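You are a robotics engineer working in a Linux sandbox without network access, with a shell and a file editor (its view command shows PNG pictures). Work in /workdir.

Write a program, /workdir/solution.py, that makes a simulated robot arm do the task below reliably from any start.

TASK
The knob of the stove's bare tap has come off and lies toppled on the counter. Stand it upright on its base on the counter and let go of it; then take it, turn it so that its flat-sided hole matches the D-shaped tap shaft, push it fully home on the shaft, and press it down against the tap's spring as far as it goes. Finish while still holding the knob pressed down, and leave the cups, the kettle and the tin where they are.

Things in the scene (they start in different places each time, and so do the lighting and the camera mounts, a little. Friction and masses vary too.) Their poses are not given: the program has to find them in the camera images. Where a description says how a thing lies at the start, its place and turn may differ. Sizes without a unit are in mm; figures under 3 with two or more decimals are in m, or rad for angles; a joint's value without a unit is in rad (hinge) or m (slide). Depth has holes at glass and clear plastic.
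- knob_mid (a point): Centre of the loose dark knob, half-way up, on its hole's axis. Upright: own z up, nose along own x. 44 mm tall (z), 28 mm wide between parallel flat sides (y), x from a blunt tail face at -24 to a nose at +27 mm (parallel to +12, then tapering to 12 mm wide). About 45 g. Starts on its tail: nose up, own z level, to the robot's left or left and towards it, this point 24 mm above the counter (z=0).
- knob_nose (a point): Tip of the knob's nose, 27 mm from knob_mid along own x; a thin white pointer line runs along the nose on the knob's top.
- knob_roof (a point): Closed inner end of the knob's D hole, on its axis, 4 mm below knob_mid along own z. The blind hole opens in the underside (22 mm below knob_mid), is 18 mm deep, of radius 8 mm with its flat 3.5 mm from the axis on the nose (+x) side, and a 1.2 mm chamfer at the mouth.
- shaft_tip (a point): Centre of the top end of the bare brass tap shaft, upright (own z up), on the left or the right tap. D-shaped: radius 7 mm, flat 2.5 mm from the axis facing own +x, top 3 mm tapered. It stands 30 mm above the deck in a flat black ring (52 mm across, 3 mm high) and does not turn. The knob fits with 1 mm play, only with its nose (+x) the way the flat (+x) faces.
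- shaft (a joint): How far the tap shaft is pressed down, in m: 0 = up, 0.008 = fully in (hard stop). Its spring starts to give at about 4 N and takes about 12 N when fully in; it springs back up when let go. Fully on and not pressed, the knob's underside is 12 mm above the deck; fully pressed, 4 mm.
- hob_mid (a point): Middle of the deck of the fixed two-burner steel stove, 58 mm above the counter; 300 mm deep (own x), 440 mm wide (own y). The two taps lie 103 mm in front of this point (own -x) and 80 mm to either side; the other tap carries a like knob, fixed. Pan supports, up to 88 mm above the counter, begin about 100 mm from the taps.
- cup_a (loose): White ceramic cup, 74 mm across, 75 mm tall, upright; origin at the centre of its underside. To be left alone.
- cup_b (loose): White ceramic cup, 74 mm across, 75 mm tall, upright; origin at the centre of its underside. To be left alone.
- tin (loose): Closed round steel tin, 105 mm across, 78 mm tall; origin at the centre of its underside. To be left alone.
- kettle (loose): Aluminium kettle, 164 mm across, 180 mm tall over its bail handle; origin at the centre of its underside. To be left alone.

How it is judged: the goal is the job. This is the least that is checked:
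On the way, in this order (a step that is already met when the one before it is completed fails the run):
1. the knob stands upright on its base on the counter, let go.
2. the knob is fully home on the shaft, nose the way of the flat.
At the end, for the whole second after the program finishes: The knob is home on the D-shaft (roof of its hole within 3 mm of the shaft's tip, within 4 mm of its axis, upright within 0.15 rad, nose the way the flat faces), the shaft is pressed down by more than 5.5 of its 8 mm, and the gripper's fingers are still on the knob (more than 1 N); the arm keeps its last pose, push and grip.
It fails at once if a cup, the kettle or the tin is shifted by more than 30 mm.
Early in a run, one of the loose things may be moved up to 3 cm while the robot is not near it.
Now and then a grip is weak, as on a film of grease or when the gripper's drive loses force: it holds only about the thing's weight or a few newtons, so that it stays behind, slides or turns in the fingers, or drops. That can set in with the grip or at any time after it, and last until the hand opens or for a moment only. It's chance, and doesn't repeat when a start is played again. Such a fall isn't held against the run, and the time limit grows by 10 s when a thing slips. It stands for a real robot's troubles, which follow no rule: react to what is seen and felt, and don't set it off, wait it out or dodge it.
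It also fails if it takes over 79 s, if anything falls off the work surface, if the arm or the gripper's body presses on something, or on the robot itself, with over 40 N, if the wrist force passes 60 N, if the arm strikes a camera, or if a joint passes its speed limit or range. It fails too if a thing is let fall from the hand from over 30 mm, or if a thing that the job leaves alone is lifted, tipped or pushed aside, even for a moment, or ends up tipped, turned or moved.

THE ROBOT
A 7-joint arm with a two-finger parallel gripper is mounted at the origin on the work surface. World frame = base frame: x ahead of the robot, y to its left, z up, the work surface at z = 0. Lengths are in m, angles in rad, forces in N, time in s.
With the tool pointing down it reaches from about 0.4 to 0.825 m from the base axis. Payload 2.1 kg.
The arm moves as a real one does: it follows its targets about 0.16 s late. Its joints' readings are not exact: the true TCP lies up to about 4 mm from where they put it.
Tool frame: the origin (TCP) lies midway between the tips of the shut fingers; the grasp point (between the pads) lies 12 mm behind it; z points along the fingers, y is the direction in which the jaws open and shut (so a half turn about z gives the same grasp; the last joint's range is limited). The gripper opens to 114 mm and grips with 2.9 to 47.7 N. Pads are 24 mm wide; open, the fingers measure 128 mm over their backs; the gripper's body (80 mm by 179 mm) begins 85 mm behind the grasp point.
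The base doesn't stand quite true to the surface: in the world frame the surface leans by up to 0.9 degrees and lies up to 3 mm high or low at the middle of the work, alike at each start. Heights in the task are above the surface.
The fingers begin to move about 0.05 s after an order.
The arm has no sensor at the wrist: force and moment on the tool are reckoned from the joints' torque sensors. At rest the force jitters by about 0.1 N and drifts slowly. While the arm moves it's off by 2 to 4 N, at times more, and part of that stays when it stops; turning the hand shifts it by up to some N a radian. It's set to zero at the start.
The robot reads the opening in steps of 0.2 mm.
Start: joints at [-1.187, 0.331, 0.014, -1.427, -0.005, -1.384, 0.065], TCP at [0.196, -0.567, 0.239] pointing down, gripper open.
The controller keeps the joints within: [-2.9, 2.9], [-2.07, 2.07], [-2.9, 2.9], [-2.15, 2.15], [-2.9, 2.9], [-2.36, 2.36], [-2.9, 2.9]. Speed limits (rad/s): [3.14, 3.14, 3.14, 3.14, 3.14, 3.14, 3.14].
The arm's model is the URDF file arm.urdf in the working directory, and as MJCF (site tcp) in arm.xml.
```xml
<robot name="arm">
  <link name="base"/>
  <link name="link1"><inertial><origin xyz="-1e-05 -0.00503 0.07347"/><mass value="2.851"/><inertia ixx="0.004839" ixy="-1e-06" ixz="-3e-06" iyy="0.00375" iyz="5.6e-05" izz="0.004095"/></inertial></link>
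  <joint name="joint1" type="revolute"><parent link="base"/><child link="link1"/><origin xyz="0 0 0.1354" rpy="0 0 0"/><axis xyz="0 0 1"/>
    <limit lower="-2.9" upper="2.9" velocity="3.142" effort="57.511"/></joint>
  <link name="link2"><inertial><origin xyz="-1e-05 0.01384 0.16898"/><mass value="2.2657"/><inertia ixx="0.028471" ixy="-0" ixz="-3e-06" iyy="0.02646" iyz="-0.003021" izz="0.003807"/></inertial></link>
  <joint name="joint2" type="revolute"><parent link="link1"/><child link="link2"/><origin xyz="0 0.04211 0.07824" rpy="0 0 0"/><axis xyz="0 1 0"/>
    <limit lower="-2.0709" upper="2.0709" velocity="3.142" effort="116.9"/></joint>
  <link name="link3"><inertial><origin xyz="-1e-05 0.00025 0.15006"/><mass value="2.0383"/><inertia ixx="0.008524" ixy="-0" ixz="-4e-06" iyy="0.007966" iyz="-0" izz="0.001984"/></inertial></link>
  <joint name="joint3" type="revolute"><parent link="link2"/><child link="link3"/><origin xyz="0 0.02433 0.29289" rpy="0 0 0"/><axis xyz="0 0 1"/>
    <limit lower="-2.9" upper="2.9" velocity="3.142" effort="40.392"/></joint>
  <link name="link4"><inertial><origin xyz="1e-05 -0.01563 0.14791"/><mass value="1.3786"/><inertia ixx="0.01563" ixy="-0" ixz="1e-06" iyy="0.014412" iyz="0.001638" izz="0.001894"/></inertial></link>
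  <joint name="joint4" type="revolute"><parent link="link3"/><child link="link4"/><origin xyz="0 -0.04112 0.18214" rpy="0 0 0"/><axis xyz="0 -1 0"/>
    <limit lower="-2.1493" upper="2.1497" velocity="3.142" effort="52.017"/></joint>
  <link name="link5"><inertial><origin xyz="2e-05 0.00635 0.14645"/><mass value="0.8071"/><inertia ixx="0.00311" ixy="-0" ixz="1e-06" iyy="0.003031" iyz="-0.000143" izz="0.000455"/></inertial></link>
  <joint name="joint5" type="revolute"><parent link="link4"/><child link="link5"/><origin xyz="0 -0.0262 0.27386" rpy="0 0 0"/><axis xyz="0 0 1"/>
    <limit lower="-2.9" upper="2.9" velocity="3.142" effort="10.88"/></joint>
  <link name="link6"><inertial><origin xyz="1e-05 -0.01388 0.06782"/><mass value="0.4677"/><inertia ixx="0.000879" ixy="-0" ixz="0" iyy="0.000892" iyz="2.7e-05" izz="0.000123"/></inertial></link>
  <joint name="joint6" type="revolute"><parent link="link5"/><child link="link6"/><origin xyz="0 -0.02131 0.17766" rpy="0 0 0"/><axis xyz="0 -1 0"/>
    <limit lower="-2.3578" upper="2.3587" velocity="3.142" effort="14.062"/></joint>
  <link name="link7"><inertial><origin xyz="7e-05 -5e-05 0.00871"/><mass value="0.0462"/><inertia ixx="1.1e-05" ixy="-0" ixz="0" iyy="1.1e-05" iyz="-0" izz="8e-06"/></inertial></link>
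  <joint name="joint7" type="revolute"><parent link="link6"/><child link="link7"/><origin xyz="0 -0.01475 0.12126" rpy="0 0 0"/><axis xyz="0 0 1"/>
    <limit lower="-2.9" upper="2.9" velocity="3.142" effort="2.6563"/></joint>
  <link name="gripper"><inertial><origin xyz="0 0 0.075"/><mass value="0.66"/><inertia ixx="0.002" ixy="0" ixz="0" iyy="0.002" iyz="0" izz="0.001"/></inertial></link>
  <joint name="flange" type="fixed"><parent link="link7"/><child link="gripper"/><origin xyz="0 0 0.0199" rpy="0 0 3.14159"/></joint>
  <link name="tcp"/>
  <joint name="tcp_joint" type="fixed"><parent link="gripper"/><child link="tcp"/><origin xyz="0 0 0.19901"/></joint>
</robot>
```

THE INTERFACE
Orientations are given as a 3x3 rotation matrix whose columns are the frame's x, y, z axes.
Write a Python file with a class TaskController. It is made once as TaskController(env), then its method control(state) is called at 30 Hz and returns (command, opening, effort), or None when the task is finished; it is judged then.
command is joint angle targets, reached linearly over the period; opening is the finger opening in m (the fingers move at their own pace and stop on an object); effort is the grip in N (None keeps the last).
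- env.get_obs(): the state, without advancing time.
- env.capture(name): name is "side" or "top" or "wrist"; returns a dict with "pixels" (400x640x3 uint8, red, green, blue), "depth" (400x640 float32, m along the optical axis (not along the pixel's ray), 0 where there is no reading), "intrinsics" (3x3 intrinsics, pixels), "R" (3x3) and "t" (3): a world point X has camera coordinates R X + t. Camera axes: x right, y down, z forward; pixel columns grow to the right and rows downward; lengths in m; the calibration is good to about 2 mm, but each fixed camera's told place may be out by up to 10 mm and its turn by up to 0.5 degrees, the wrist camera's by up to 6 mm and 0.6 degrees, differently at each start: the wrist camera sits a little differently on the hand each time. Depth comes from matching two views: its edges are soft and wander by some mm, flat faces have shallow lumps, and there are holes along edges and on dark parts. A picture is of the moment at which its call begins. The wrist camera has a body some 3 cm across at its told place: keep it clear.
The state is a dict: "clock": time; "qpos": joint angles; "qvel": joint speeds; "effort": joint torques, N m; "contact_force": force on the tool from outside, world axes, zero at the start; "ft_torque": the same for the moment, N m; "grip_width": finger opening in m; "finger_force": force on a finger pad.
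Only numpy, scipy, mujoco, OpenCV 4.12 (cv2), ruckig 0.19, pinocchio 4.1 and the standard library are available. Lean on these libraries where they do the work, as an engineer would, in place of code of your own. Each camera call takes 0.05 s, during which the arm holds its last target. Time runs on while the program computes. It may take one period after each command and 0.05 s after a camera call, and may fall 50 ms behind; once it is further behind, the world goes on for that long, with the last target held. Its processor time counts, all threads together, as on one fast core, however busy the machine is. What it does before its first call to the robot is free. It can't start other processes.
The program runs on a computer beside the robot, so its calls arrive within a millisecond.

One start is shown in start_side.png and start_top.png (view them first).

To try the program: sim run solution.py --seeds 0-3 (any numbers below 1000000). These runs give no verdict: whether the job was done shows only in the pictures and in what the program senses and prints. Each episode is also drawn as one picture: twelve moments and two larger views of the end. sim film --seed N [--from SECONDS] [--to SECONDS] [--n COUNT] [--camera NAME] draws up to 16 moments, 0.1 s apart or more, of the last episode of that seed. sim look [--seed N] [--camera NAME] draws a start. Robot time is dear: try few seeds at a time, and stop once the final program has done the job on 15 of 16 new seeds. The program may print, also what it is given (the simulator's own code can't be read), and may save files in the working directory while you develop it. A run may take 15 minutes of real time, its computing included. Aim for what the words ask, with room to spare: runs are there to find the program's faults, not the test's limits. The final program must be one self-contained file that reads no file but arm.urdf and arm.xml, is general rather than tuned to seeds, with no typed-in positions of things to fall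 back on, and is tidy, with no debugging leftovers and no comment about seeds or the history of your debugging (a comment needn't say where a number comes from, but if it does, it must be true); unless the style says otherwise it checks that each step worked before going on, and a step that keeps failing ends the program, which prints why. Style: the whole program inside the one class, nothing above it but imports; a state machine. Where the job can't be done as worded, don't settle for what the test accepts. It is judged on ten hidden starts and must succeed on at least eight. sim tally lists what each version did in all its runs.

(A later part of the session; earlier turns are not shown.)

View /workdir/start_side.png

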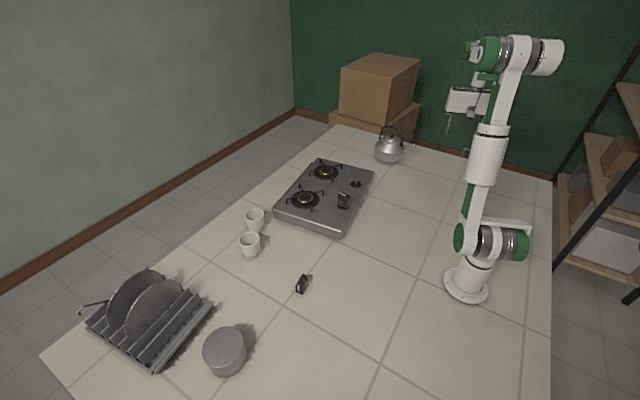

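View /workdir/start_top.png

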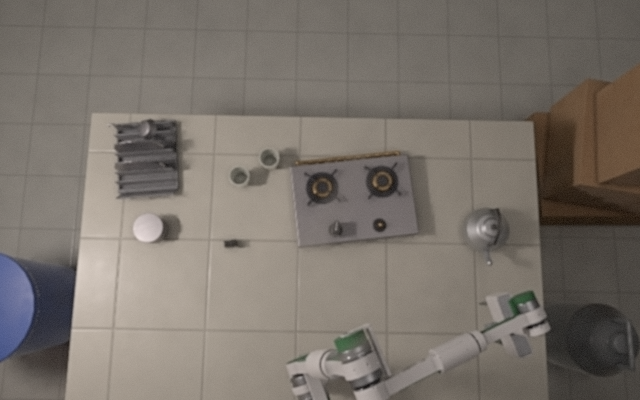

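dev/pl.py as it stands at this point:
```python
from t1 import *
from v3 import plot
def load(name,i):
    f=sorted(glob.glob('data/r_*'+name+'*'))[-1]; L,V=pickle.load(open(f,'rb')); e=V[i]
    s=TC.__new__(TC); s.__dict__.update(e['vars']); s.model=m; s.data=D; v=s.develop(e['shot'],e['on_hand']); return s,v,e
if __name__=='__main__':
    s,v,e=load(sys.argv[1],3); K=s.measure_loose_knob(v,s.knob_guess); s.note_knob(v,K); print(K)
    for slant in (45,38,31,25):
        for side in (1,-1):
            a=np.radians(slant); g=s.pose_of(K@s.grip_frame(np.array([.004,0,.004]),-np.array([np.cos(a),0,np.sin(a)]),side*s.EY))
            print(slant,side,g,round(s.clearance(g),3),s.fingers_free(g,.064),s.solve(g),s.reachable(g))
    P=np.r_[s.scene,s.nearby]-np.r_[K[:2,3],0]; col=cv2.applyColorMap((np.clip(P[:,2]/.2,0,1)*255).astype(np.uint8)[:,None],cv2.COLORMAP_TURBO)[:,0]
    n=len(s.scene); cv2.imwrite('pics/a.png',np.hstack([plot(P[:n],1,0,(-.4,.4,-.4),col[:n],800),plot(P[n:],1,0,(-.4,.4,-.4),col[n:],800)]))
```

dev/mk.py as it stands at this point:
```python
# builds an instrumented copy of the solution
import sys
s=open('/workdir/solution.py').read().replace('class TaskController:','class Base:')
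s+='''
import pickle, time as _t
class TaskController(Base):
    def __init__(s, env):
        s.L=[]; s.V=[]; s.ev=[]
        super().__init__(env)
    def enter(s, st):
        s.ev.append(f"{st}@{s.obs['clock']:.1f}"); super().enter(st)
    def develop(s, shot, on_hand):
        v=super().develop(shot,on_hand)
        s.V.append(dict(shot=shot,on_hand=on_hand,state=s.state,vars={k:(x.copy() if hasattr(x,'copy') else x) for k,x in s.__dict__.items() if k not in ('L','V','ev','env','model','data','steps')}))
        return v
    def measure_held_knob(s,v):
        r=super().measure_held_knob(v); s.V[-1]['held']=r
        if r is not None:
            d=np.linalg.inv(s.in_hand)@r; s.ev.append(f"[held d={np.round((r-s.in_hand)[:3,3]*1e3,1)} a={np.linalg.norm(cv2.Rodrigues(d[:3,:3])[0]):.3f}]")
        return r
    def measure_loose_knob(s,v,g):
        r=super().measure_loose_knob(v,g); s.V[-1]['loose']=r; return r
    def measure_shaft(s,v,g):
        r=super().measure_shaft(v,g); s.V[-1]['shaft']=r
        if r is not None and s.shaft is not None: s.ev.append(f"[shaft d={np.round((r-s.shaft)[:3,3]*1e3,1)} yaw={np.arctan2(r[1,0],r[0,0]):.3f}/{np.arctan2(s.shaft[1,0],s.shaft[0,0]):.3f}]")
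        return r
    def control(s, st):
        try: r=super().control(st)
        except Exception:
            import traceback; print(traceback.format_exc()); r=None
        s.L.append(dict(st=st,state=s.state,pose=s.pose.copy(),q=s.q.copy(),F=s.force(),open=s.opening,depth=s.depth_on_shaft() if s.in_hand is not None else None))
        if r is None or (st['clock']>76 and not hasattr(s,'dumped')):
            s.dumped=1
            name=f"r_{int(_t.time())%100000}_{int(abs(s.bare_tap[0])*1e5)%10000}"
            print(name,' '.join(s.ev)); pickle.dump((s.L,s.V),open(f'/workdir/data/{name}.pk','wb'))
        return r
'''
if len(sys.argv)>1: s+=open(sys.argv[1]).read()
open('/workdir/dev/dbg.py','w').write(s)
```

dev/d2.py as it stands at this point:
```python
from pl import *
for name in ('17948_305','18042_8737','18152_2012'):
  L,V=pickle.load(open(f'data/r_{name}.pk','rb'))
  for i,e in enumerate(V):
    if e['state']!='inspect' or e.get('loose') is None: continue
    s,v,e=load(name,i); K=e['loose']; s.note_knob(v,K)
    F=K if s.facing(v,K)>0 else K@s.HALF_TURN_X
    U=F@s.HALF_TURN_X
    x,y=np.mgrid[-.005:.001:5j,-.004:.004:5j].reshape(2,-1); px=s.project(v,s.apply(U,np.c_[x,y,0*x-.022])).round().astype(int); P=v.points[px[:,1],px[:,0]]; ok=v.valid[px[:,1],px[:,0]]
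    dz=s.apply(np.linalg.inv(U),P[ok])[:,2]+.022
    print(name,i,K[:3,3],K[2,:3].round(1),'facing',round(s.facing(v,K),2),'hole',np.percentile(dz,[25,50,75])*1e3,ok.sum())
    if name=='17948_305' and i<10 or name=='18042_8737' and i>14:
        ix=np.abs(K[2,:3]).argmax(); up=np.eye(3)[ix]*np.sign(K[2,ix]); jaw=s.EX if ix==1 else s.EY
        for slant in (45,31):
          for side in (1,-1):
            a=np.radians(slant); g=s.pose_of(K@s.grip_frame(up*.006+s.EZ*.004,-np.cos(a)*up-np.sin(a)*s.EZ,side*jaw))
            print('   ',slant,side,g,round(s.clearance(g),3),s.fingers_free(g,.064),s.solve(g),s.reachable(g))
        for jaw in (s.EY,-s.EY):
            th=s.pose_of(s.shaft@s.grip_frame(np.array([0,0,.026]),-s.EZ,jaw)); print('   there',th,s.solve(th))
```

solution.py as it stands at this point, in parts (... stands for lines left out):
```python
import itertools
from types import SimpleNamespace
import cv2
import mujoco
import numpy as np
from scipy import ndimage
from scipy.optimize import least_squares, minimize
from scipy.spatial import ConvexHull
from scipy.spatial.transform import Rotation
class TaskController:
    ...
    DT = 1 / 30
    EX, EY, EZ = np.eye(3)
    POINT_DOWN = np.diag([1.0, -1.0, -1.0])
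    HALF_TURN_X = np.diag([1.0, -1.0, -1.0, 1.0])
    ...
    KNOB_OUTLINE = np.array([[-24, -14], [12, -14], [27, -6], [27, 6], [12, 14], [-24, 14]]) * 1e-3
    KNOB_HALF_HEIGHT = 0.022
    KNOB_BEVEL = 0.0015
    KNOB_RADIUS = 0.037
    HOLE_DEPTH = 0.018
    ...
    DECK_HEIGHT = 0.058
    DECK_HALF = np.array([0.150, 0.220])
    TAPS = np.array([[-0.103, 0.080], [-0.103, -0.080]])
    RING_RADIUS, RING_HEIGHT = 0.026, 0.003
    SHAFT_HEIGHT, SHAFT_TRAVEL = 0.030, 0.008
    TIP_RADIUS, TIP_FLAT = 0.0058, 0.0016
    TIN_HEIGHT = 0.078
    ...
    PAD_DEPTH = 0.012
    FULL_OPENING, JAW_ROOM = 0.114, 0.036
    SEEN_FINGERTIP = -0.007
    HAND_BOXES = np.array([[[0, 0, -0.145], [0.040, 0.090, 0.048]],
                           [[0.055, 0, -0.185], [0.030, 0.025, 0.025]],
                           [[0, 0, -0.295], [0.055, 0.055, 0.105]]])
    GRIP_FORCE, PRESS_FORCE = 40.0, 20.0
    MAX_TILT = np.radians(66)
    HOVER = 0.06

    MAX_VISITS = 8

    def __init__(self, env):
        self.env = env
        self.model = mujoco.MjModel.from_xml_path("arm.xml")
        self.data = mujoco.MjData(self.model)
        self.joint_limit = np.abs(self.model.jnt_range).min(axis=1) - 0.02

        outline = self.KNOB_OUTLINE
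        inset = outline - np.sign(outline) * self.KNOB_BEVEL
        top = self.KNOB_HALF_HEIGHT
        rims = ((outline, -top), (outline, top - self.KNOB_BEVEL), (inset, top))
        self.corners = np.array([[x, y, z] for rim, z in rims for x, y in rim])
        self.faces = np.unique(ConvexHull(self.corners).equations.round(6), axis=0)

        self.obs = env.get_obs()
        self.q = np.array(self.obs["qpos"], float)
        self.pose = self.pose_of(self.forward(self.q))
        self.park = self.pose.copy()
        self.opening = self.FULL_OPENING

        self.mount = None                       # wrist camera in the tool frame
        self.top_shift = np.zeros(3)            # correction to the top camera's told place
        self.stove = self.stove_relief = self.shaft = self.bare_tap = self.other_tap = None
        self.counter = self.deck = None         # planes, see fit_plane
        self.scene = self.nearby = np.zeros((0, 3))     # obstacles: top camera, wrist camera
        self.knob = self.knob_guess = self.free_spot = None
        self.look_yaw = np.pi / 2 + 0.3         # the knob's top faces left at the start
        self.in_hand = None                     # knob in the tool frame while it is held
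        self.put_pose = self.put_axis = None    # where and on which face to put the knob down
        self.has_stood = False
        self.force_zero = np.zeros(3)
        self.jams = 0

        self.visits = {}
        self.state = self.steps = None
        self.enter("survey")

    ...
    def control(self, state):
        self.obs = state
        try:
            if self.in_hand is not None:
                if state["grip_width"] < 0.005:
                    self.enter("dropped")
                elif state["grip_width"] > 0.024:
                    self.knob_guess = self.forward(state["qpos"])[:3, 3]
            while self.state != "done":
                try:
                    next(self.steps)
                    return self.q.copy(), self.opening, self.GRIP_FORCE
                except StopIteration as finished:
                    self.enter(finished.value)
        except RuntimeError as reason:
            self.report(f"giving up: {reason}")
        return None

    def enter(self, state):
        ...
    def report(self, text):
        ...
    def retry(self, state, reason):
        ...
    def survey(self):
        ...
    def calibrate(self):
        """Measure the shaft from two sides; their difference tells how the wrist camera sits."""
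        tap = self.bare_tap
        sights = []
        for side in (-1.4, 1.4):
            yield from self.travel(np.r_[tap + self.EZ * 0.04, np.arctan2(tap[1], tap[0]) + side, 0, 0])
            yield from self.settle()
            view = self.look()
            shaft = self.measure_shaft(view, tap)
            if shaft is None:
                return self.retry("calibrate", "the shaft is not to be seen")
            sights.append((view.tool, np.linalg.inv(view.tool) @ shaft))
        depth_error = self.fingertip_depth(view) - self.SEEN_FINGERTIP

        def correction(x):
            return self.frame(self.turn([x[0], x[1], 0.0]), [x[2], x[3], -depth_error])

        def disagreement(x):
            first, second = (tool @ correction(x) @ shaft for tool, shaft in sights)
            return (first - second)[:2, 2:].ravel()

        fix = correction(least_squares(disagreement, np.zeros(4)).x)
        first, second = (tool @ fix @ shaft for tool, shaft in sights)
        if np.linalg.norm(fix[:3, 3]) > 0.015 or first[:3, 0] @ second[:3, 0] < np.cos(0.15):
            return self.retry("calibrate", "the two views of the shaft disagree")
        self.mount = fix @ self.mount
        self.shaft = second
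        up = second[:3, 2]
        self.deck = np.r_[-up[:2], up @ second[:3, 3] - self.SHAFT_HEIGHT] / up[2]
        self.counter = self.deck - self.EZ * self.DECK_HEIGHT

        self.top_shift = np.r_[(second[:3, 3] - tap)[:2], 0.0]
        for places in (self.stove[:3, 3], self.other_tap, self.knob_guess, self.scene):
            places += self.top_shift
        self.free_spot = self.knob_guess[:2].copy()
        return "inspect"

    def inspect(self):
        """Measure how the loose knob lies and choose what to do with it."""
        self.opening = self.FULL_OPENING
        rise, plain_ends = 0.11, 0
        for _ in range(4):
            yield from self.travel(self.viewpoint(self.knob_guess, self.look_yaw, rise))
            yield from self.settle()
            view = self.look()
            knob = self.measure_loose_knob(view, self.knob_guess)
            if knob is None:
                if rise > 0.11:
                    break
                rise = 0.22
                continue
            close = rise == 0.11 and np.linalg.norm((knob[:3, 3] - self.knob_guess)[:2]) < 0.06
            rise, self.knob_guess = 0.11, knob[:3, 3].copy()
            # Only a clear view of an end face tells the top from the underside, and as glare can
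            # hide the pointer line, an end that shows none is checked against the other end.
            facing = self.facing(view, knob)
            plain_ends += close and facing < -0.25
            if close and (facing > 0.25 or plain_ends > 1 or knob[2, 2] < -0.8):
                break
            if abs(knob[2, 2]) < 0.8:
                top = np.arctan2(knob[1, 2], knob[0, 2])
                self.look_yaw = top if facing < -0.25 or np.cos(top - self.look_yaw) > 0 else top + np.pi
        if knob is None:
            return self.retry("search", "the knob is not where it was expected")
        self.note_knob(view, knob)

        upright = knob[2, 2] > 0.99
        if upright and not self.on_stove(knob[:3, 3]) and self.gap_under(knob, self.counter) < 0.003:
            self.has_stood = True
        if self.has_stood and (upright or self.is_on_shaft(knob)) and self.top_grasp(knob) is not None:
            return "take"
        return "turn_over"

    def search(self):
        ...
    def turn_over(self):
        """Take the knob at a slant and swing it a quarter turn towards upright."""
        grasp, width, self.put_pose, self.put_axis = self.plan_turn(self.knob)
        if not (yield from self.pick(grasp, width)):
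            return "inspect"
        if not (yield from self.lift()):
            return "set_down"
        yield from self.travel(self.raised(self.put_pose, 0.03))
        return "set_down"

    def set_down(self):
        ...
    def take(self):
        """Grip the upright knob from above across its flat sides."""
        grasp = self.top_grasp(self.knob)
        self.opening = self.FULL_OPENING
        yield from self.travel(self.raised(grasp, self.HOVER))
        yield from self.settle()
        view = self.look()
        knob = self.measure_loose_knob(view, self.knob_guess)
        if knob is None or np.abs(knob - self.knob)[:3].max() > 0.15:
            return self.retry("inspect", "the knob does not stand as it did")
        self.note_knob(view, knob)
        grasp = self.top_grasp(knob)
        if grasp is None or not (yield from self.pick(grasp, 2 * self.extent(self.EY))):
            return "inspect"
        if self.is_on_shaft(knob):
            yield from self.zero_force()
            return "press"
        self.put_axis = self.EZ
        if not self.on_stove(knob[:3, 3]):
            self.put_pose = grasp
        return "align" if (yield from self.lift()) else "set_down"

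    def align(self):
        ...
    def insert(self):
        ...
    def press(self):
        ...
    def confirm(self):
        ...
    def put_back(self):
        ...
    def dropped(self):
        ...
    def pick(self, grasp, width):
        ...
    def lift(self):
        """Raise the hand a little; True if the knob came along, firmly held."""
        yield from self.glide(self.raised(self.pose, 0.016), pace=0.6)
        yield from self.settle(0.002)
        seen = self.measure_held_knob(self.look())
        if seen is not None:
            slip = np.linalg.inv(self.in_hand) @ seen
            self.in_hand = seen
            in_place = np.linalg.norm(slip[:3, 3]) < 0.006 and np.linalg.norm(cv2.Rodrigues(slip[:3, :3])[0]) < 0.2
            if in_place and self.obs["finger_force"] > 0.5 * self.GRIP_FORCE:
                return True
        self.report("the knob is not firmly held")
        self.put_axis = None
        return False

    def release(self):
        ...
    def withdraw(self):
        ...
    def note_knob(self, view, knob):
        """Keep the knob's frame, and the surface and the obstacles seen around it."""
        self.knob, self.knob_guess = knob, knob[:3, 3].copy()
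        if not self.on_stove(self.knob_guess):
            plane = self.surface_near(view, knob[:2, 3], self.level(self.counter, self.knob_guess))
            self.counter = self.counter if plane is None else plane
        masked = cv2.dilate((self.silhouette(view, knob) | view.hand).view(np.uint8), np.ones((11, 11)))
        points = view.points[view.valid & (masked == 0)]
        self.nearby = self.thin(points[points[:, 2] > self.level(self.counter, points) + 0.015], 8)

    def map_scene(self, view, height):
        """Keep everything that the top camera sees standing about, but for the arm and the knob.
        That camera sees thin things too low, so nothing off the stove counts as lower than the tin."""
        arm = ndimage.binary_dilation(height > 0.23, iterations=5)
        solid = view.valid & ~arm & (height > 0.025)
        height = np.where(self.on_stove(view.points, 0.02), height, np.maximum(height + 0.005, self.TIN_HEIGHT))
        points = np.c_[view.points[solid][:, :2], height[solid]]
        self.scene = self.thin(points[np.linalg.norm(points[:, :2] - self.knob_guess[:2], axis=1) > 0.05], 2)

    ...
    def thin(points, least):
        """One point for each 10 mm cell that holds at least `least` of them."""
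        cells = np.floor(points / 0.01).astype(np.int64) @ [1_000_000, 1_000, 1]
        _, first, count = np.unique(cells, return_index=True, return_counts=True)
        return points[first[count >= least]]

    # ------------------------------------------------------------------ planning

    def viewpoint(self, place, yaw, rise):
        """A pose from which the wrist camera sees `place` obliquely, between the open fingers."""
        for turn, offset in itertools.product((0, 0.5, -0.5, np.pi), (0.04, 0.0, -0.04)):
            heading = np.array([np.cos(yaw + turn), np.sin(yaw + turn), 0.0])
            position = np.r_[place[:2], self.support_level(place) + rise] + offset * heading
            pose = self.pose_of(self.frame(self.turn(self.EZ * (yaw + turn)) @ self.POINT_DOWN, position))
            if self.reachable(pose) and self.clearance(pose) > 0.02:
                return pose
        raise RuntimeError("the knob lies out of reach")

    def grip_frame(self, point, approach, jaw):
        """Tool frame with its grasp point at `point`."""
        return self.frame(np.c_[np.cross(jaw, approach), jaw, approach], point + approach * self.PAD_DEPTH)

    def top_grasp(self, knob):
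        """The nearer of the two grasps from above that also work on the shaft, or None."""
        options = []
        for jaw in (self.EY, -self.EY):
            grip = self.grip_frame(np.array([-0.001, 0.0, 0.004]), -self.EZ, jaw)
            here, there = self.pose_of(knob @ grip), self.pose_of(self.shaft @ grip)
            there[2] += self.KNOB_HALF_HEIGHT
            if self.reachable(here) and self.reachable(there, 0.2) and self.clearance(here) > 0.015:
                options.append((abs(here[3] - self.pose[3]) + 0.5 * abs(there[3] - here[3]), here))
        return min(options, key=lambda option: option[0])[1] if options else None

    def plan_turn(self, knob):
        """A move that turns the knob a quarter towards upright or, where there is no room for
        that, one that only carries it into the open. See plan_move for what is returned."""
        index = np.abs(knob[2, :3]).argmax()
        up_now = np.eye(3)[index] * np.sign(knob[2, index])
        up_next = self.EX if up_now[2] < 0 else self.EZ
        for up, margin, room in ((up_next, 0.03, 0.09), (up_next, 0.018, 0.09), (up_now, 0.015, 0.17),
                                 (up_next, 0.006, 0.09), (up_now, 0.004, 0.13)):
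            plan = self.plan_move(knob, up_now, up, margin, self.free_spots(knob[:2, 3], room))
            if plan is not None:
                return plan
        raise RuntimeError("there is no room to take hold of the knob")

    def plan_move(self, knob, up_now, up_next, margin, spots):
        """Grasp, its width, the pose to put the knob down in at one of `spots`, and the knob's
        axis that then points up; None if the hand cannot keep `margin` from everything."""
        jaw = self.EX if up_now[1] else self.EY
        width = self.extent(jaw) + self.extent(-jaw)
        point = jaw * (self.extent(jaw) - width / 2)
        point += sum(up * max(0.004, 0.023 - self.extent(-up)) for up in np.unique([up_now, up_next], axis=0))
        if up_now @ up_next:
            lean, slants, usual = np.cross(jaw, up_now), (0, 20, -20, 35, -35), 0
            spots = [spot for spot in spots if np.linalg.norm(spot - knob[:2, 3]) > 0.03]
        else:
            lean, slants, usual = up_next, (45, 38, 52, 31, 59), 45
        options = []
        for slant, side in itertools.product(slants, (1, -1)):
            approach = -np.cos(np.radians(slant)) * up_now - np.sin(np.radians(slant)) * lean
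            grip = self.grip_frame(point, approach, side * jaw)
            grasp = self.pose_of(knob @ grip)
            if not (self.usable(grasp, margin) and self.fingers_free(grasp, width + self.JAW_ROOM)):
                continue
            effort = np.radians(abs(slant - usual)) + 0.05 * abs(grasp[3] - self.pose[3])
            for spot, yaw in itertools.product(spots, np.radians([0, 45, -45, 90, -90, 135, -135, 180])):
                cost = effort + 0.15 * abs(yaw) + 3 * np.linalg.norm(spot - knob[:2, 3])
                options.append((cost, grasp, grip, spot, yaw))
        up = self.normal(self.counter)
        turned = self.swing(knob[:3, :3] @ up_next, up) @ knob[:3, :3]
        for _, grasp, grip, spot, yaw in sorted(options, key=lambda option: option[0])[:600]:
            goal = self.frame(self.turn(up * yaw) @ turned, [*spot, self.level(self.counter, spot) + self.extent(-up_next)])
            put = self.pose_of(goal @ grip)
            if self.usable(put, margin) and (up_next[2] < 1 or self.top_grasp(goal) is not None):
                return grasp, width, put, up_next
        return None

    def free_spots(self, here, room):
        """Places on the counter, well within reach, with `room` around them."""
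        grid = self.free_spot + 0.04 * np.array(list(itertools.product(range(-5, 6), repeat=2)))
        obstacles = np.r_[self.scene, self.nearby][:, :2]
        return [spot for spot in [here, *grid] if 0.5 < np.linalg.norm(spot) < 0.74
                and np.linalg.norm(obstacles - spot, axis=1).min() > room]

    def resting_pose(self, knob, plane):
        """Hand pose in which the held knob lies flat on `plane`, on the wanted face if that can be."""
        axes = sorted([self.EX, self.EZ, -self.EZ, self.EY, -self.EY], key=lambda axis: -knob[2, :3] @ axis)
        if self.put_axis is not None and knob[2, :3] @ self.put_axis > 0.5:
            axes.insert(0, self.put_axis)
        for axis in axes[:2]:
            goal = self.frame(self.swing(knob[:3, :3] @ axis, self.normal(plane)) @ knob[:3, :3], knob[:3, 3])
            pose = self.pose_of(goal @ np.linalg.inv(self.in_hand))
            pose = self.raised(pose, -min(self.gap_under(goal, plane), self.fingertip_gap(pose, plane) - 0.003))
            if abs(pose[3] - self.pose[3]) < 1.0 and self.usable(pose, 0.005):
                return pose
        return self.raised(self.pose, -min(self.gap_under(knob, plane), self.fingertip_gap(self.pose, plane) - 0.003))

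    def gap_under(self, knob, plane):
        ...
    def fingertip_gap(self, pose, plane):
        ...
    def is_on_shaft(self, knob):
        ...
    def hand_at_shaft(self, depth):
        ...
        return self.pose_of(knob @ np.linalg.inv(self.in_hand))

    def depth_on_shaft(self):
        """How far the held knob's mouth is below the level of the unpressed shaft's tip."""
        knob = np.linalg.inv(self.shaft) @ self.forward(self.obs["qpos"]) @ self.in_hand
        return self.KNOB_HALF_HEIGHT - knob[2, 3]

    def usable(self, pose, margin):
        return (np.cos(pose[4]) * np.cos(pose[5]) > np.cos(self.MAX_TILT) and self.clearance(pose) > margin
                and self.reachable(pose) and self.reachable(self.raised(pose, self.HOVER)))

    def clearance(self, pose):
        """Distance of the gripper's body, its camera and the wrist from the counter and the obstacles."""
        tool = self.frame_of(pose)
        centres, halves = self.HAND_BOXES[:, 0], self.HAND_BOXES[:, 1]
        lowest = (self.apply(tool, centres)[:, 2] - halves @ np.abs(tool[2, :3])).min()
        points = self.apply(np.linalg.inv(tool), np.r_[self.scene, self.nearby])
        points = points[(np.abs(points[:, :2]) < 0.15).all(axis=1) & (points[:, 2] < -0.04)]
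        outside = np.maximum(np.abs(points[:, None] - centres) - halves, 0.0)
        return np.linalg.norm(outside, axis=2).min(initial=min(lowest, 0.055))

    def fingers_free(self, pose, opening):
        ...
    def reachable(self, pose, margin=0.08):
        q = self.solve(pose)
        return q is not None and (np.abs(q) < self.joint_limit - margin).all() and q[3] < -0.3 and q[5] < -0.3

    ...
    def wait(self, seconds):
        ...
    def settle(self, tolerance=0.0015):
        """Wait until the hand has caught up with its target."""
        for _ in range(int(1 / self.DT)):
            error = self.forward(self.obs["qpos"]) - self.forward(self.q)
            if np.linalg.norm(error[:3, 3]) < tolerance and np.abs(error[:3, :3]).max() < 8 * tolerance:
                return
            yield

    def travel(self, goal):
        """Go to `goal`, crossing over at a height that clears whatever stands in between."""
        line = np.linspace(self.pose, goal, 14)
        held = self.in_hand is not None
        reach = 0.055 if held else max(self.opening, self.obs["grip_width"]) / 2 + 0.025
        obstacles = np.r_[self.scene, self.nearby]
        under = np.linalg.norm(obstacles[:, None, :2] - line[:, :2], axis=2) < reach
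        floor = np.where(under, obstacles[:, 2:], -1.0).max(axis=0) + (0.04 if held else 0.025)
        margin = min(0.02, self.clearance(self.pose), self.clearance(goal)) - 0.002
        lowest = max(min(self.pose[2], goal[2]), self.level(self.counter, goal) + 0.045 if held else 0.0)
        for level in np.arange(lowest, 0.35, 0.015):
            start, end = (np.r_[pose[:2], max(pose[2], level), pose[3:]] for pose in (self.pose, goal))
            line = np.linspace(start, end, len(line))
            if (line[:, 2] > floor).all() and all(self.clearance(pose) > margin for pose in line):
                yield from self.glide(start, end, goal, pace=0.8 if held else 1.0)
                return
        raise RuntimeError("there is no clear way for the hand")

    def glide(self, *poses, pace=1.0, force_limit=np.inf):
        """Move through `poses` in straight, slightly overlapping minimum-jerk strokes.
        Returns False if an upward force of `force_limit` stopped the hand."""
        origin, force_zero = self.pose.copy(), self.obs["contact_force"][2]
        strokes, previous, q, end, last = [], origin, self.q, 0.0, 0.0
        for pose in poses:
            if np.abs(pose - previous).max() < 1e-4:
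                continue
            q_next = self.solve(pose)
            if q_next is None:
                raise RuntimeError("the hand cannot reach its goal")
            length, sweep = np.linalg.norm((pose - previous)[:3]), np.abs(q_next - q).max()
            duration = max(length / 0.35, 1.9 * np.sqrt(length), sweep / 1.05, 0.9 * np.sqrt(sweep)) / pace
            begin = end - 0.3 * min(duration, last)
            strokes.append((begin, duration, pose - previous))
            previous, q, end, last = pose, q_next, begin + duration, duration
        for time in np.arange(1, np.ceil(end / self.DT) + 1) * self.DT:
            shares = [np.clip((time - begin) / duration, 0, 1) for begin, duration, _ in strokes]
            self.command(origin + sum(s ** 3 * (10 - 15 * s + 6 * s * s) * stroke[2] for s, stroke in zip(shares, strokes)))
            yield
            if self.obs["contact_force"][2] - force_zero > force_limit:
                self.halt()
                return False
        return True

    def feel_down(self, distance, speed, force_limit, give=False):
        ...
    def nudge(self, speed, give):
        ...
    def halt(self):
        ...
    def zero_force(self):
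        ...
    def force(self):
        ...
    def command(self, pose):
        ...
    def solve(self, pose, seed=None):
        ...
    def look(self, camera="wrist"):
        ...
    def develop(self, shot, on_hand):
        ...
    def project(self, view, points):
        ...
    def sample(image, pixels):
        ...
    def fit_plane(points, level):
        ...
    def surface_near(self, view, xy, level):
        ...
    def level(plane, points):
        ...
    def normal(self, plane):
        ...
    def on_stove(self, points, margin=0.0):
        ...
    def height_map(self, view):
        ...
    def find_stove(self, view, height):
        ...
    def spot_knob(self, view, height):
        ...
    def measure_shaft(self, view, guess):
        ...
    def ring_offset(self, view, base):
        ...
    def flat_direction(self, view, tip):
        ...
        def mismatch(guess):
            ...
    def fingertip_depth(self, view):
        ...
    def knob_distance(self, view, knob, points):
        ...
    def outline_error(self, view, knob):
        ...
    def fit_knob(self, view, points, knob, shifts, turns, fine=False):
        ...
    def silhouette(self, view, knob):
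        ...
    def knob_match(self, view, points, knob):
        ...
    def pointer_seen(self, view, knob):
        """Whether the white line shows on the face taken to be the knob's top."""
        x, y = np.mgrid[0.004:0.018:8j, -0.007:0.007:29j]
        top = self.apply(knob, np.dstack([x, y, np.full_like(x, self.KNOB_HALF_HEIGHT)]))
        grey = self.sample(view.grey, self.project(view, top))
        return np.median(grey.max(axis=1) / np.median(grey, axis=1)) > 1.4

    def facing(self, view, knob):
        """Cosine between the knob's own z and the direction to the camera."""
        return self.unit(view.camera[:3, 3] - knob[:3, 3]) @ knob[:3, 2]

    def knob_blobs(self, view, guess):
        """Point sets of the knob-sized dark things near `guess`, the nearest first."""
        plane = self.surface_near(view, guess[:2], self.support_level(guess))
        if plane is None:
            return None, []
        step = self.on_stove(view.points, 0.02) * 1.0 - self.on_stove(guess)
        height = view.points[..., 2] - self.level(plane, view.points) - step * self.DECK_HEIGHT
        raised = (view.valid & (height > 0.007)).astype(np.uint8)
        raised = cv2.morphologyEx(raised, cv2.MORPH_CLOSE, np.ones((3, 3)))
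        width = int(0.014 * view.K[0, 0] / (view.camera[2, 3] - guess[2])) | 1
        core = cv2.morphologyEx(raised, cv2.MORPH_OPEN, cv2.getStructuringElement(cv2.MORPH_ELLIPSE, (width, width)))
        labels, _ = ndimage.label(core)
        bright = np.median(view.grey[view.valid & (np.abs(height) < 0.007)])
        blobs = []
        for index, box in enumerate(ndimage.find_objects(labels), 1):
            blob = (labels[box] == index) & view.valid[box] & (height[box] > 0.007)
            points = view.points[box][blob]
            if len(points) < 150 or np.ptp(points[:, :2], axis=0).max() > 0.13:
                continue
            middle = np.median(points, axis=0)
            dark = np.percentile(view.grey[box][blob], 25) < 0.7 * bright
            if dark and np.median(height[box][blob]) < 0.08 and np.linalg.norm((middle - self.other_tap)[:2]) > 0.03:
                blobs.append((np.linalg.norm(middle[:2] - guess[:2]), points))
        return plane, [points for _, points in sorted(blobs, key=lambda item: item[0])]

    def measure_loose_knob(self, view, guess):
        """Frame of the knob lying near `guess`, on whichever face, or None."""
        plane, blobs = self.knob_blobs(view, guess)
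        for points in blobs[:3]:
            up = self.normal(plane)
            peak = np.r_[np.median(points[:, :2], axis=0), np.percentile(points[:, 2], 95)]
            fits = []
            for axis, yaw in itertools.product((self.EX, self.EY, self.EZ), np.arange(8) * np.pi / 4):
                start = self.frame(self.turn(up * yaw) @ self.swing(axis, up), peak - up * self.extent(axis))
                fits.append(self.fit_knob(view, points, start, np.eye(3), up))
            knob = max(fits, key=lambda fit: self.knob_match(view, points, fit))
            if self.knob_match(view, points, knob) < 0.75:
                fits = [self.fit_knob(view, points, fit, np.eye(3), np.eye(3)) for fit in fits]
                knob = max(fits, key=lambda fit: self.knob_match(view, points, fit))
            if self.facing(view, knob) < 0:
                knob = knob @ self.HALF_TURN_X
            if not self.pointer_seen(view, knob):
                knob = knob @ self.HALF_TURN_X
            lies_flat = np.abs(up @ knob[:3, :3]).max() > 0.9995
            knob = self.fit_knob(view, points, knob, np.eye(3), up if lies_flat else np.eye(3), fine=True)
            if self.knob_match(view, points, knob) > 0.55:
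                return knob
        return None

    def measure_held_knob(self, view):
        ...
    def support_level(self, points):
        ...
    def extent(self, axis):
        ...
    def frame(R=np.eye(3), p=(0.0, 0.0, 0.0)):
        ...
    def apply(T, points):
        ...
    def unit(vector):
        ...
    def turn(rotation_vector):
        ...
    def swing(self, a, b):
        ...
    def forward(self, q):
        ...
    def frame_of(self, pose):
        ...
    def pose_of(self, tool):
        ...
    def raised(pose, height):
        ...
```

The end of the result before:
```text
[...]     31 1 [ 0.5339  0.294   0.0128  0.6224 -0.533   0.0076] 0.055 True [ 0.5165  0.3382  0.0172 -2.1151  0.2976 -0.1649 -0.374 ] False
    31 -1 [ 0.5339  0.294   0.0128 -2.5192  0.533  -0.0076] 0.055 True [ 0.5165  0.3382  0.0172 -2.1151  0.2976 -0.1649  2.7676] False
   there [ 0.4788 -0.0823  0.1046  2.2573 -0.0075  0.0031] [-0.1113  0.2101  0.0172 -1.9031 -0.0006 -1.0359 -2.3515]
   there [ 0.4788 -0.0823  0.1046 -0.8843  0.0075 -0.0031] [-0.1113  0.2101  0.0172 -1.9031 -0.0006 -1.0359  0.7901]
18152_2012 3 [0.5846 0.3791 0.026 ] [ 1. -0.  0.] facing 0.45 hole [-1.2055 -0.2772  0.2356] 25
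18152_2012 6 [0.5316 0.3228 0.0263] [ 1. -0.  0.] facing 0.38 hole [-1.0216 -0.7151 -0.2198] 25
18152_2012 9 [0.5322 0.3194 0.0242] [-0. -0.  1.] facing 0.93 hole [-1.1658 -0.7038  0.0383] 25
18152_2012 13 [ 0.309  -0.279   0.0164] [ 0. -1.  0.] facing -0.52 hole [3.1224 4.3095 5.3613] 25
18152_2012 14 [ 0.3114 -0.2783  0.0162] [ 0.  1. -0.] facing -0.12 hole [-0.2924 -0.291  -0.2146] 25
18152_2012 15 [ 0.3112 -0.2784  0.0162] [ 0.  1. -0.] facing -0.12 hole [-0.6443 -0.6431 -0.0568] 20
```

```bash
cd /workdir; python - <<'E'
s=open('solution.py').read()
def cut(a,b,new):
    global s
    i=s.index(a); j=s.index(b,i); s=s[:i]+new+s[j:]
def rep(a,b):
    global s
    assert a in s,a
    s=s.replace(a,b)
cut("        rise, plain_ends = 0.11, 0","        self.note_knob(view, knob)\n\n        upright",'''        knob, wide = None, False
        for _ in range(4):
            yield from self.travel(self.viewpoint(0.22 if wide else 0.11, knob))
            yield from self.settle()
            view = self.look()
            knob = self.measure_loose_knob(view, self.knob_guess)
            if knob is None:
                if wide:
                    break
                wide = True
                continue
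            close = not wide and np.linalg.norm((knob[:3, 3] - self.knob_guess)[:2]) < 0.06
            self.knob_guess, self.look_yaw, wide = knob[:3, 3].copy(), self.pose[3], False
            # Only a clear view of an end face tells the top from the underside.
            if close and abs(self.facing(view.camera, knob)) > 0.25:
                break
        if knob is None:
            return self.retry("search", "the knob is not where it was expected")
''')
cut("    def viewpoint(","    def grip_frame(",'''    def viewpoint(self, rise, knob):
        """A pose from which the wrist camera sees the knob's place between the open fingers
        and, if the frame `knob` is known, one of its end faces too."""
        place = np.r_[self.knob_guess[:2], self.support_level(self.knob_guess)]
        options = []
        for turn in np.arange(-7, 9) * np.pi / 8:
            R = self.turn(self.EZ * (self.look_yaw + turn)) @ self.POINT_DOWN
            position = place + rise * self.EZ + 0.04 * R[:, 0]
            radius = np.hypot(*position[:2])
            position[:2] *= np.clip(radius, 0.43, 0.79) / radius
            tool = self.frame(R, position)
            x, y, z = self.apply(np.linalg.inv(tool @ self.mount), place)
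            hidden = y / z > 0.26 or abs(x) / z > 0.18
            edge_on = knob is not None and abs(self.facing(tool @ self.mount, knob)) < 0.31
            pose = self.pose_of(tool)
            options.append((20 * hidden + 10 * edge_on + abs(turn) + 0.01 * abs(pose[3] - self.pose[3]), pose))
        for _, pose in sorted(options, key=lambda option: option[0]):
            if self.reachable(pose) and self.clearance(pose) > 0.02:
                return pose
        raise RuntimeError("the knob lies out of reach")

''')
cut("    def plan_turn(self, knob):","    def free_spots(",'''    def plan_turn(self, knob):
        """A move that turns the knob a quarter towards upright or, where there is no room or reach
        for that, one that carries it to where there is. See plan_move for what is returned."""
        index = np.abs(knob[2, :3]).argmax()
        up_now = np.eye(3)[index] * np.sign(knob[2, index])
        up_next = self.next_face(up_now)
        spots = self.free_spots(knob[:2, 3])
        for up, margin in ((up_next, 0.03), (up_next, 0.018), (up_now, 0.015), (up_next, 0.006), (up_now, 0.004)):
            plan = self.plan_move(knob, up_now, up, margin, spots)
            if plan is not None:
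                return plan
        raise RuntimeError("there is no room or reach to take hold of the knob")

    def next_face(self, up_now):
        """The knob's axis to point up after the next quarter turn."""
        return self.EX if up_now[2] < 0 else self.EZ

    def grasps(self, knob, up_now, up_next, margin):
        """Yield (awkwardness, tool in the knob's frame, pose, width) for each usable grasp
        from which the knob can be put down with its axis `up_next` pointing up."""
        jaw = self.EX if up_now[1] else self.EY
        width = self.extent(jaw) + self.extent(-jaw)
        point = jaw * (self.extent(jaw) - width / 2)
        point += sum(up * max(0.004, 0.023 - self.extent(-up)) for up in np.unique([up_now, up_next], axis=0))
        if up_now @ up_next:
            lean, slants = np.cross(jaw, up_now), np.radians([0, 20, -20, 35, -35])
        else:
            lean, slants = up_next, np.radians([45, 38, 52, 31, 59])
        for slant, side in itertools.product(slants, (1, -1)):
            grip = self.grip_frame(point, -np.cos(slant) * up_now - np.sin(slant) * lean, side * jaw)
            pose = self.pose_of(knob @ grip)
            if self.usable(pose, margin):
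                yield abs(slant - slants[0]) + 0.05 * abs(pose[3] - self.pose[3]), grip, pose, width

    def plan_move(self, knob, up_now, up_next, margin, spots):
        """Grasp, its width, the pose to put the knob down in at one of `spots`, and the knob's
        axis that then points up; None if the hand cannot keep `margin` from everything."""
        options = []
        for awkwardness, grip, grasp, width in self.grasps(knob, up_now, up_next, margin):
            if self.fingers_free(grasp, width + self.JAW_ROOM):
                for spot, yaw in itertools.product(spots, np.radians([0, 45, -45, 90, -90, 135, -135, 180])):
                    cost = awkwardness + 0.15 * abs(yaw) + 3 * np.linalg.norm(spot - knob[:2, 3])
                    options.append((cost, grasp, width, grip, spot, yaw))
        up = self.normal(self.counter)
        turned = self.swing(knob[:3, :3] @ up_next, up) @ knob[:3, :3]
        for _, grasp, width, grip, spot, yaw in sorted(options, key=lambda option: option[0])[:400]:
            height = self.level(self.counter, spot) + self.extent(-up_next)
            goal = self.frame(self.turn(up * yaw) @ turned, [*spot, height])
            put = self.pose_of(goal @ grip)
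            if (self.usable(put, margin) and self.leads_on(goal, up_next)
                    and self.route(self.raised(grasp, self.LIFT), self.raised(put, 2 * self.LIFT), True)):
                return grasp, width, put, up_next
        return None

    def leads_on(self, knob, up):
        """Whether the next step could take hold of a knob lying like this."""
        if up[2] > 0:
            return self.top_grasp(knob) is not None
        return any(awkwardness < 0.4 for awkwardness, *_ in self.grasps(knob, up, self.next_face(up), 0.04))

''')
cut("    def free_spots(","    def resting_pose(",'''    def free_spots(self, here):
        """Places on the counter, well within reach, with room around them."""
        grid = self.free_spot + 0.06 * np.array(list(itertools.product(range(-3, 4), repeat=2)))
        return [spot for spot in [here, *grid] if 0.5 < np.linalg.norm(spot) < 0.72 and not self.on_stove(spot, 0.1)
                and np.linalg.norm(self.scene[:, :2] - spot, axis=1).min() > 0.1]

''')
cut("    def travel(self, goal):","    def glide(",'''    def travel(self, goal):
        held = self.in_hand is not None
        poses = self.route(self.pose, goal, held)
        if poses is None:
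            raise RuntimeError("there is no clear way for the hand")
        yield from self.glide(*poses, pace=0.8 if held else 1.0)

''')
rep("    def usable(self, pose, margin):",'''    def route(self, start, goal, held):
        """Poses that lead up, across and down to `goal` at the lowest height that is clear, or None."""
        line = np.linspace(start, goal, 14)
        under = np.linalg.norm(self.scene[:, None, :2] - line[:, :2], axis=2) < (0.055 if held else 0.08)
        floor = np.where(under, self.scene[:, 2:], -1.0).max(axis=0) + (0.04 if held else 0.025)
        margin = min(0.02, self.clearance(start), self.clearance(goal)) - 0.002
        lowest = max(min(start[2], goal[2]), self.level(self.counter, goal) + 0.045 if held else 0.0)
        for level in np.arange(lowest, 0.35, 0.015):
            line[:, 2] = np.linspace(max(start[2], level), max(goal[2], level), len(line))
            if (line[:, 2] > floor).all() and all(self.clearance(pose) > margin and self.reachable(pose, 0.03)
                                                  for pose in line):
                return [line[0], line[-1], goal]
        return None

    def usable(self, pose, margin):''')
rep("np.r_[self.scene, self.nearby])\n        points = points[(np","self.scene)\n        points = points[(np")
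rep("        lowest = (self.apply(tool, centres)[:, 2] - halves @ np.abs(tool[2, :3])).min()\n","        lowest = (self.apply(tool, centres)[:, 2] - halves @ np.abs(tool[2, :3])).min() - self.level(self.counter, pose)\n")
rep("self.counter = self.deck = None         # planes, see fit_plane","self.counter, self.deck = np.zeros(3), None     # planes, see fit_plane")
rep("self.scene = self.nearby = np.zeros((0, 3))     # obstacles: top camera, wrist camera","self.scene = self.nearby = None         # obstacle points: all, and those last seen up close")
rep("(np.abs(q) < self.joint_limit - margin).all() and q[3] < -0.3 and q[5] < -0.3","(np.abs(q) < self.joint_limit - margin).all() and max(q[3], q[5]) < -0.25 - margin")
rep("self.reachable(there, 0.2)","self.reachable(there, 0.12)")
cut("        masked = cv2.dilate((self.silhouette","    def map_scene(",'''        masked = cv2.dilate((self.silhouette(view, knob) | view.hand).view(np.uint8), np.ones((11, 11)))
        clear = view.valid & (masked == 0)
        points = view.points[clear]
        self.nearby = self.thin(points[points[:, 2] > self.level(self.counter, points) + 0.015], 8)
        # This closer view replaces the known points that it sees, or sees through.
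        cols, rows = self.project(view, self.scene).T
        seen_depth = ndimage.map_coordinates(view.depth * clear, [rows, cols], order=0)
        own_depth = self.apply(np.linalg.inv(view.camera), self.scene)[:, 2]
        replaced = (seen_depth > 0) & (own_depth > 0) & (seen_depth > own_depth - 0.005)
        self.scene = self.thin(np.r_[self.nearby, self.scene[~replaced]], 1)

''')
rep("self.raised(self.pose, 0.016), pace=0.6","self.raised(self.pose, self.LIFT), pace=0.6")
rep("self.raised(self.put_pose, 0.03))","self.raised(self.put_pose, 2 * self.LIFT))")
rep("    HOVER = 0.06\n","    HOVER, LIFT = 0.06, 0.016\n")
rep("MAX_VISITS = 8","MAX_VISITS = 10")
cut("    def facing(self","    def knob_blobs(",'''    def hole_seen(self, view, knob):
        """Whether the depth sinks, or is missing, in the middle of the face taken to be the knob's top."""
        x, y = np.mgrid[-0.005:0.001:5j, -0.004:0.004:5j].reshape(2, -1)
        cols, rows = self.project(view, self.apply(knob, np.c_[x, y, np.full_like(x, self.KNOB_HALF_HEIGHT)])).T
        z = np.where(view.valid, self.apply(np.linalg.inv(knob), view.points)[..., 2], 0.0)
        return np.median(ndimage.map_coordinates(z, [rows, cols], order=0)) < self.KNOB_HALF_HEIGHT - 0.0006

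    def facing(self, camera, knob):
        """Cosine between the knob's own z and the direction to the camera."""
        return self.unit(camera[:3, 3] - knob[:3, 3]) @ knob[:3, 2]

''')
cut("            if self.facing(view, knob) < 0:","        return None\n\n    def measure_held",'''            if self.facing(view.camera, knob) < 0:
                knob = knob @ self.HALF_TURN_X
            turns = up if np.abs(up @ knob[:3, :3]).max() > 0.9995 else np.eye(3)
            knob = self.fit_knob(view, points, knob, np.eye(3), turns, fine=True)
            if not self.pointer_seen(view, knob) and self.hole_seen(view, knob):
                knob = self.fit_knob(view, points, knob @ self.HALF_TURN_X, np.eye(3), turns, fine=True)
            floor = plane - self.EZ * self.DECK_HEIGHT * (self.on_stove(guess) and not self.on_stove(knob[:3, 3]))
            if self.knob_match(view, points, knob) > 0.55 and self.gap_under(knob, floor) > -0.005:
                return knob
''')
open('solution.py','w').write(s)
m=open('dev/mk.py').read()
m=m.replace("pickle.dump((s.L,s.V),open(f'/workdir/data/{name}.pk','wb'))","pickle.dump((s.L,s.V if len(s.V)<22 else s.V[:6]+s.V[-16:]),open(f'/workdir/data/{name}.pk','wb'))")
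open('dev/mk.py','w').write(m)
E
cat > dev/d3.py <<'E'
from pl import *
import collections
rng=np.random.default_rng(0)
# perception regression
for f in sorted(glob.glob('data/r_*')):
    name=f[7:-3]; L,V=pickle.load(open(f,'rb'))
    for i,e in enumerate(V):
        if 'loose' not in e: continue
        s=TC.__new__(TC); s.__dict__.update(e['vars']); s.model=m; s.data=D; v=s.develop(e['shot'],True); K=s.measure_loose_knob(v,s.knob_guess); K0=e['loose']
        if (K is None)!=(K0 is None) or (K is not None and np.abs(K-K0).max()>.03): print('diff',name,i,None if K is None else (K[:3,2],s.facing(v.camera,K)),None if K0 is None else K0[:3,2])
res=collections.Counter()
for name in ('17948_305','17848_369','18152_2012'):
    s,v,e=load(name,3); K=s.measure_loose_knob(v,s.knob_guess); s.note_knob(v,K); s.nearby=s.nearby[:0]
    for k in range(50):
        up=[s.EX,s.EY,-s.EY,-s.EZ][rng.integers(4)]
        while 1:
            xy=rng.uniform([.33,-.35],[.68,.45]); deck=bool(s.on_stove(xy))
            if np.hypot(*xy)<.38: continue
            o=s.scene[s.scene[:,2]>(.072 if deck else 0)]
            if np.linalg.norm(o[:,:2]-xy,axis=1).min()>.045 and (not deck or s.on_stove(xy,-.02)): break
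        K=s.frame(s.turn(s.EZ*rng.uniform(-3.14,3.14))@s.swing(up,s.EZ) if up[2]==0 else s.turn(s.EZ*rng.uniform(-3.14,3.14))@np.diag([1.,-1,-1]),[*xy,s.support_level(xy)+s.extent(-up)])
        n=0; t0=time.time(); K0=K
        try:
            s.knob_guess=K[:3,3]; s.look_yaw=0; s.pose=s.viewpoint(.11,K)
            while K[2,2]<.99 and n<5:
                g,w,put,ax=s.plan_turn(K); assert s.route(s.pose,s.raised(g,.06),False); K=s.frame_of(put)@np.linalg.inv(s.frame_of(g))@K; n+=1; s.pose=s.raised(put,.06)
            res[(tuple(up),n)]+=1
            if time.time()-t0>1.5: print('slow',time.time()-t0,xy,up)
        except (RuntimeError,AssertionError) as x: print(name,xy,np.hypot(*xy).round(2),deck,up,K0[:3,2].round(1),n,repr(x),round(time.time()-t0,1))
print(res)
E
cd dev; OMP_NUM_THREADS=1 python d3.py
```

```text
diff 18042_8737 12 None [0.0107 0.0016 0.9999]
diff 18152_2012 14 (array([-0.9944, -0.1051,  0.0097]), np.float64(0.11665621070993527)) [ 0.9942  0.1073 -0.0097]
diff 18152_2012 15 (array([-0.9935, -0.1136,  0.0096]), np.float64(0.11353203880432947)) [ 0.9934  0.1145 -0.0096]
17848_369 [ 0.3384 -0.2193] 0.4 False [-0. -1. -0.] [-0.7 -0.7  0. ] 0 RuntimeError('there is no room or reach to take hold of the knob') 0.1
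17848_369 [0.3895 0.1118] 0.41 False [0. 1. 0.] [ 0.2 -1.   0. ] 0 RuntimeError('there is no room or reach to take hold of the knob') 0.1
Counter({((np.float64(-0.0), np.float64(-0.0), np.float64(-1.0)), 2): 33, ((np.float64(-0.0), np.float64(-1.0), np.float64(-0.0)), 1): 23, ((np.float64(0.0), np.float64(1.0), np.float64(0.0)), 1): 23, ((np.float64(1.0), np.float64(0.0), np.float64(0.0)), 1): 20, ((np.float64(-0.0), np.float64(-0.0), np.float64(-1.0)), 3): 15, ((np.float64(-0.0), np.float64(-1.0), np.float64(-0.0)), 2): 15, ((np.float64(0.0), np.float64(1.0), np.float64(0.0)), 2): 10, ((np.float64(1.0), np.float64(0.0), np.float64(0.0)), 2): 9})
```

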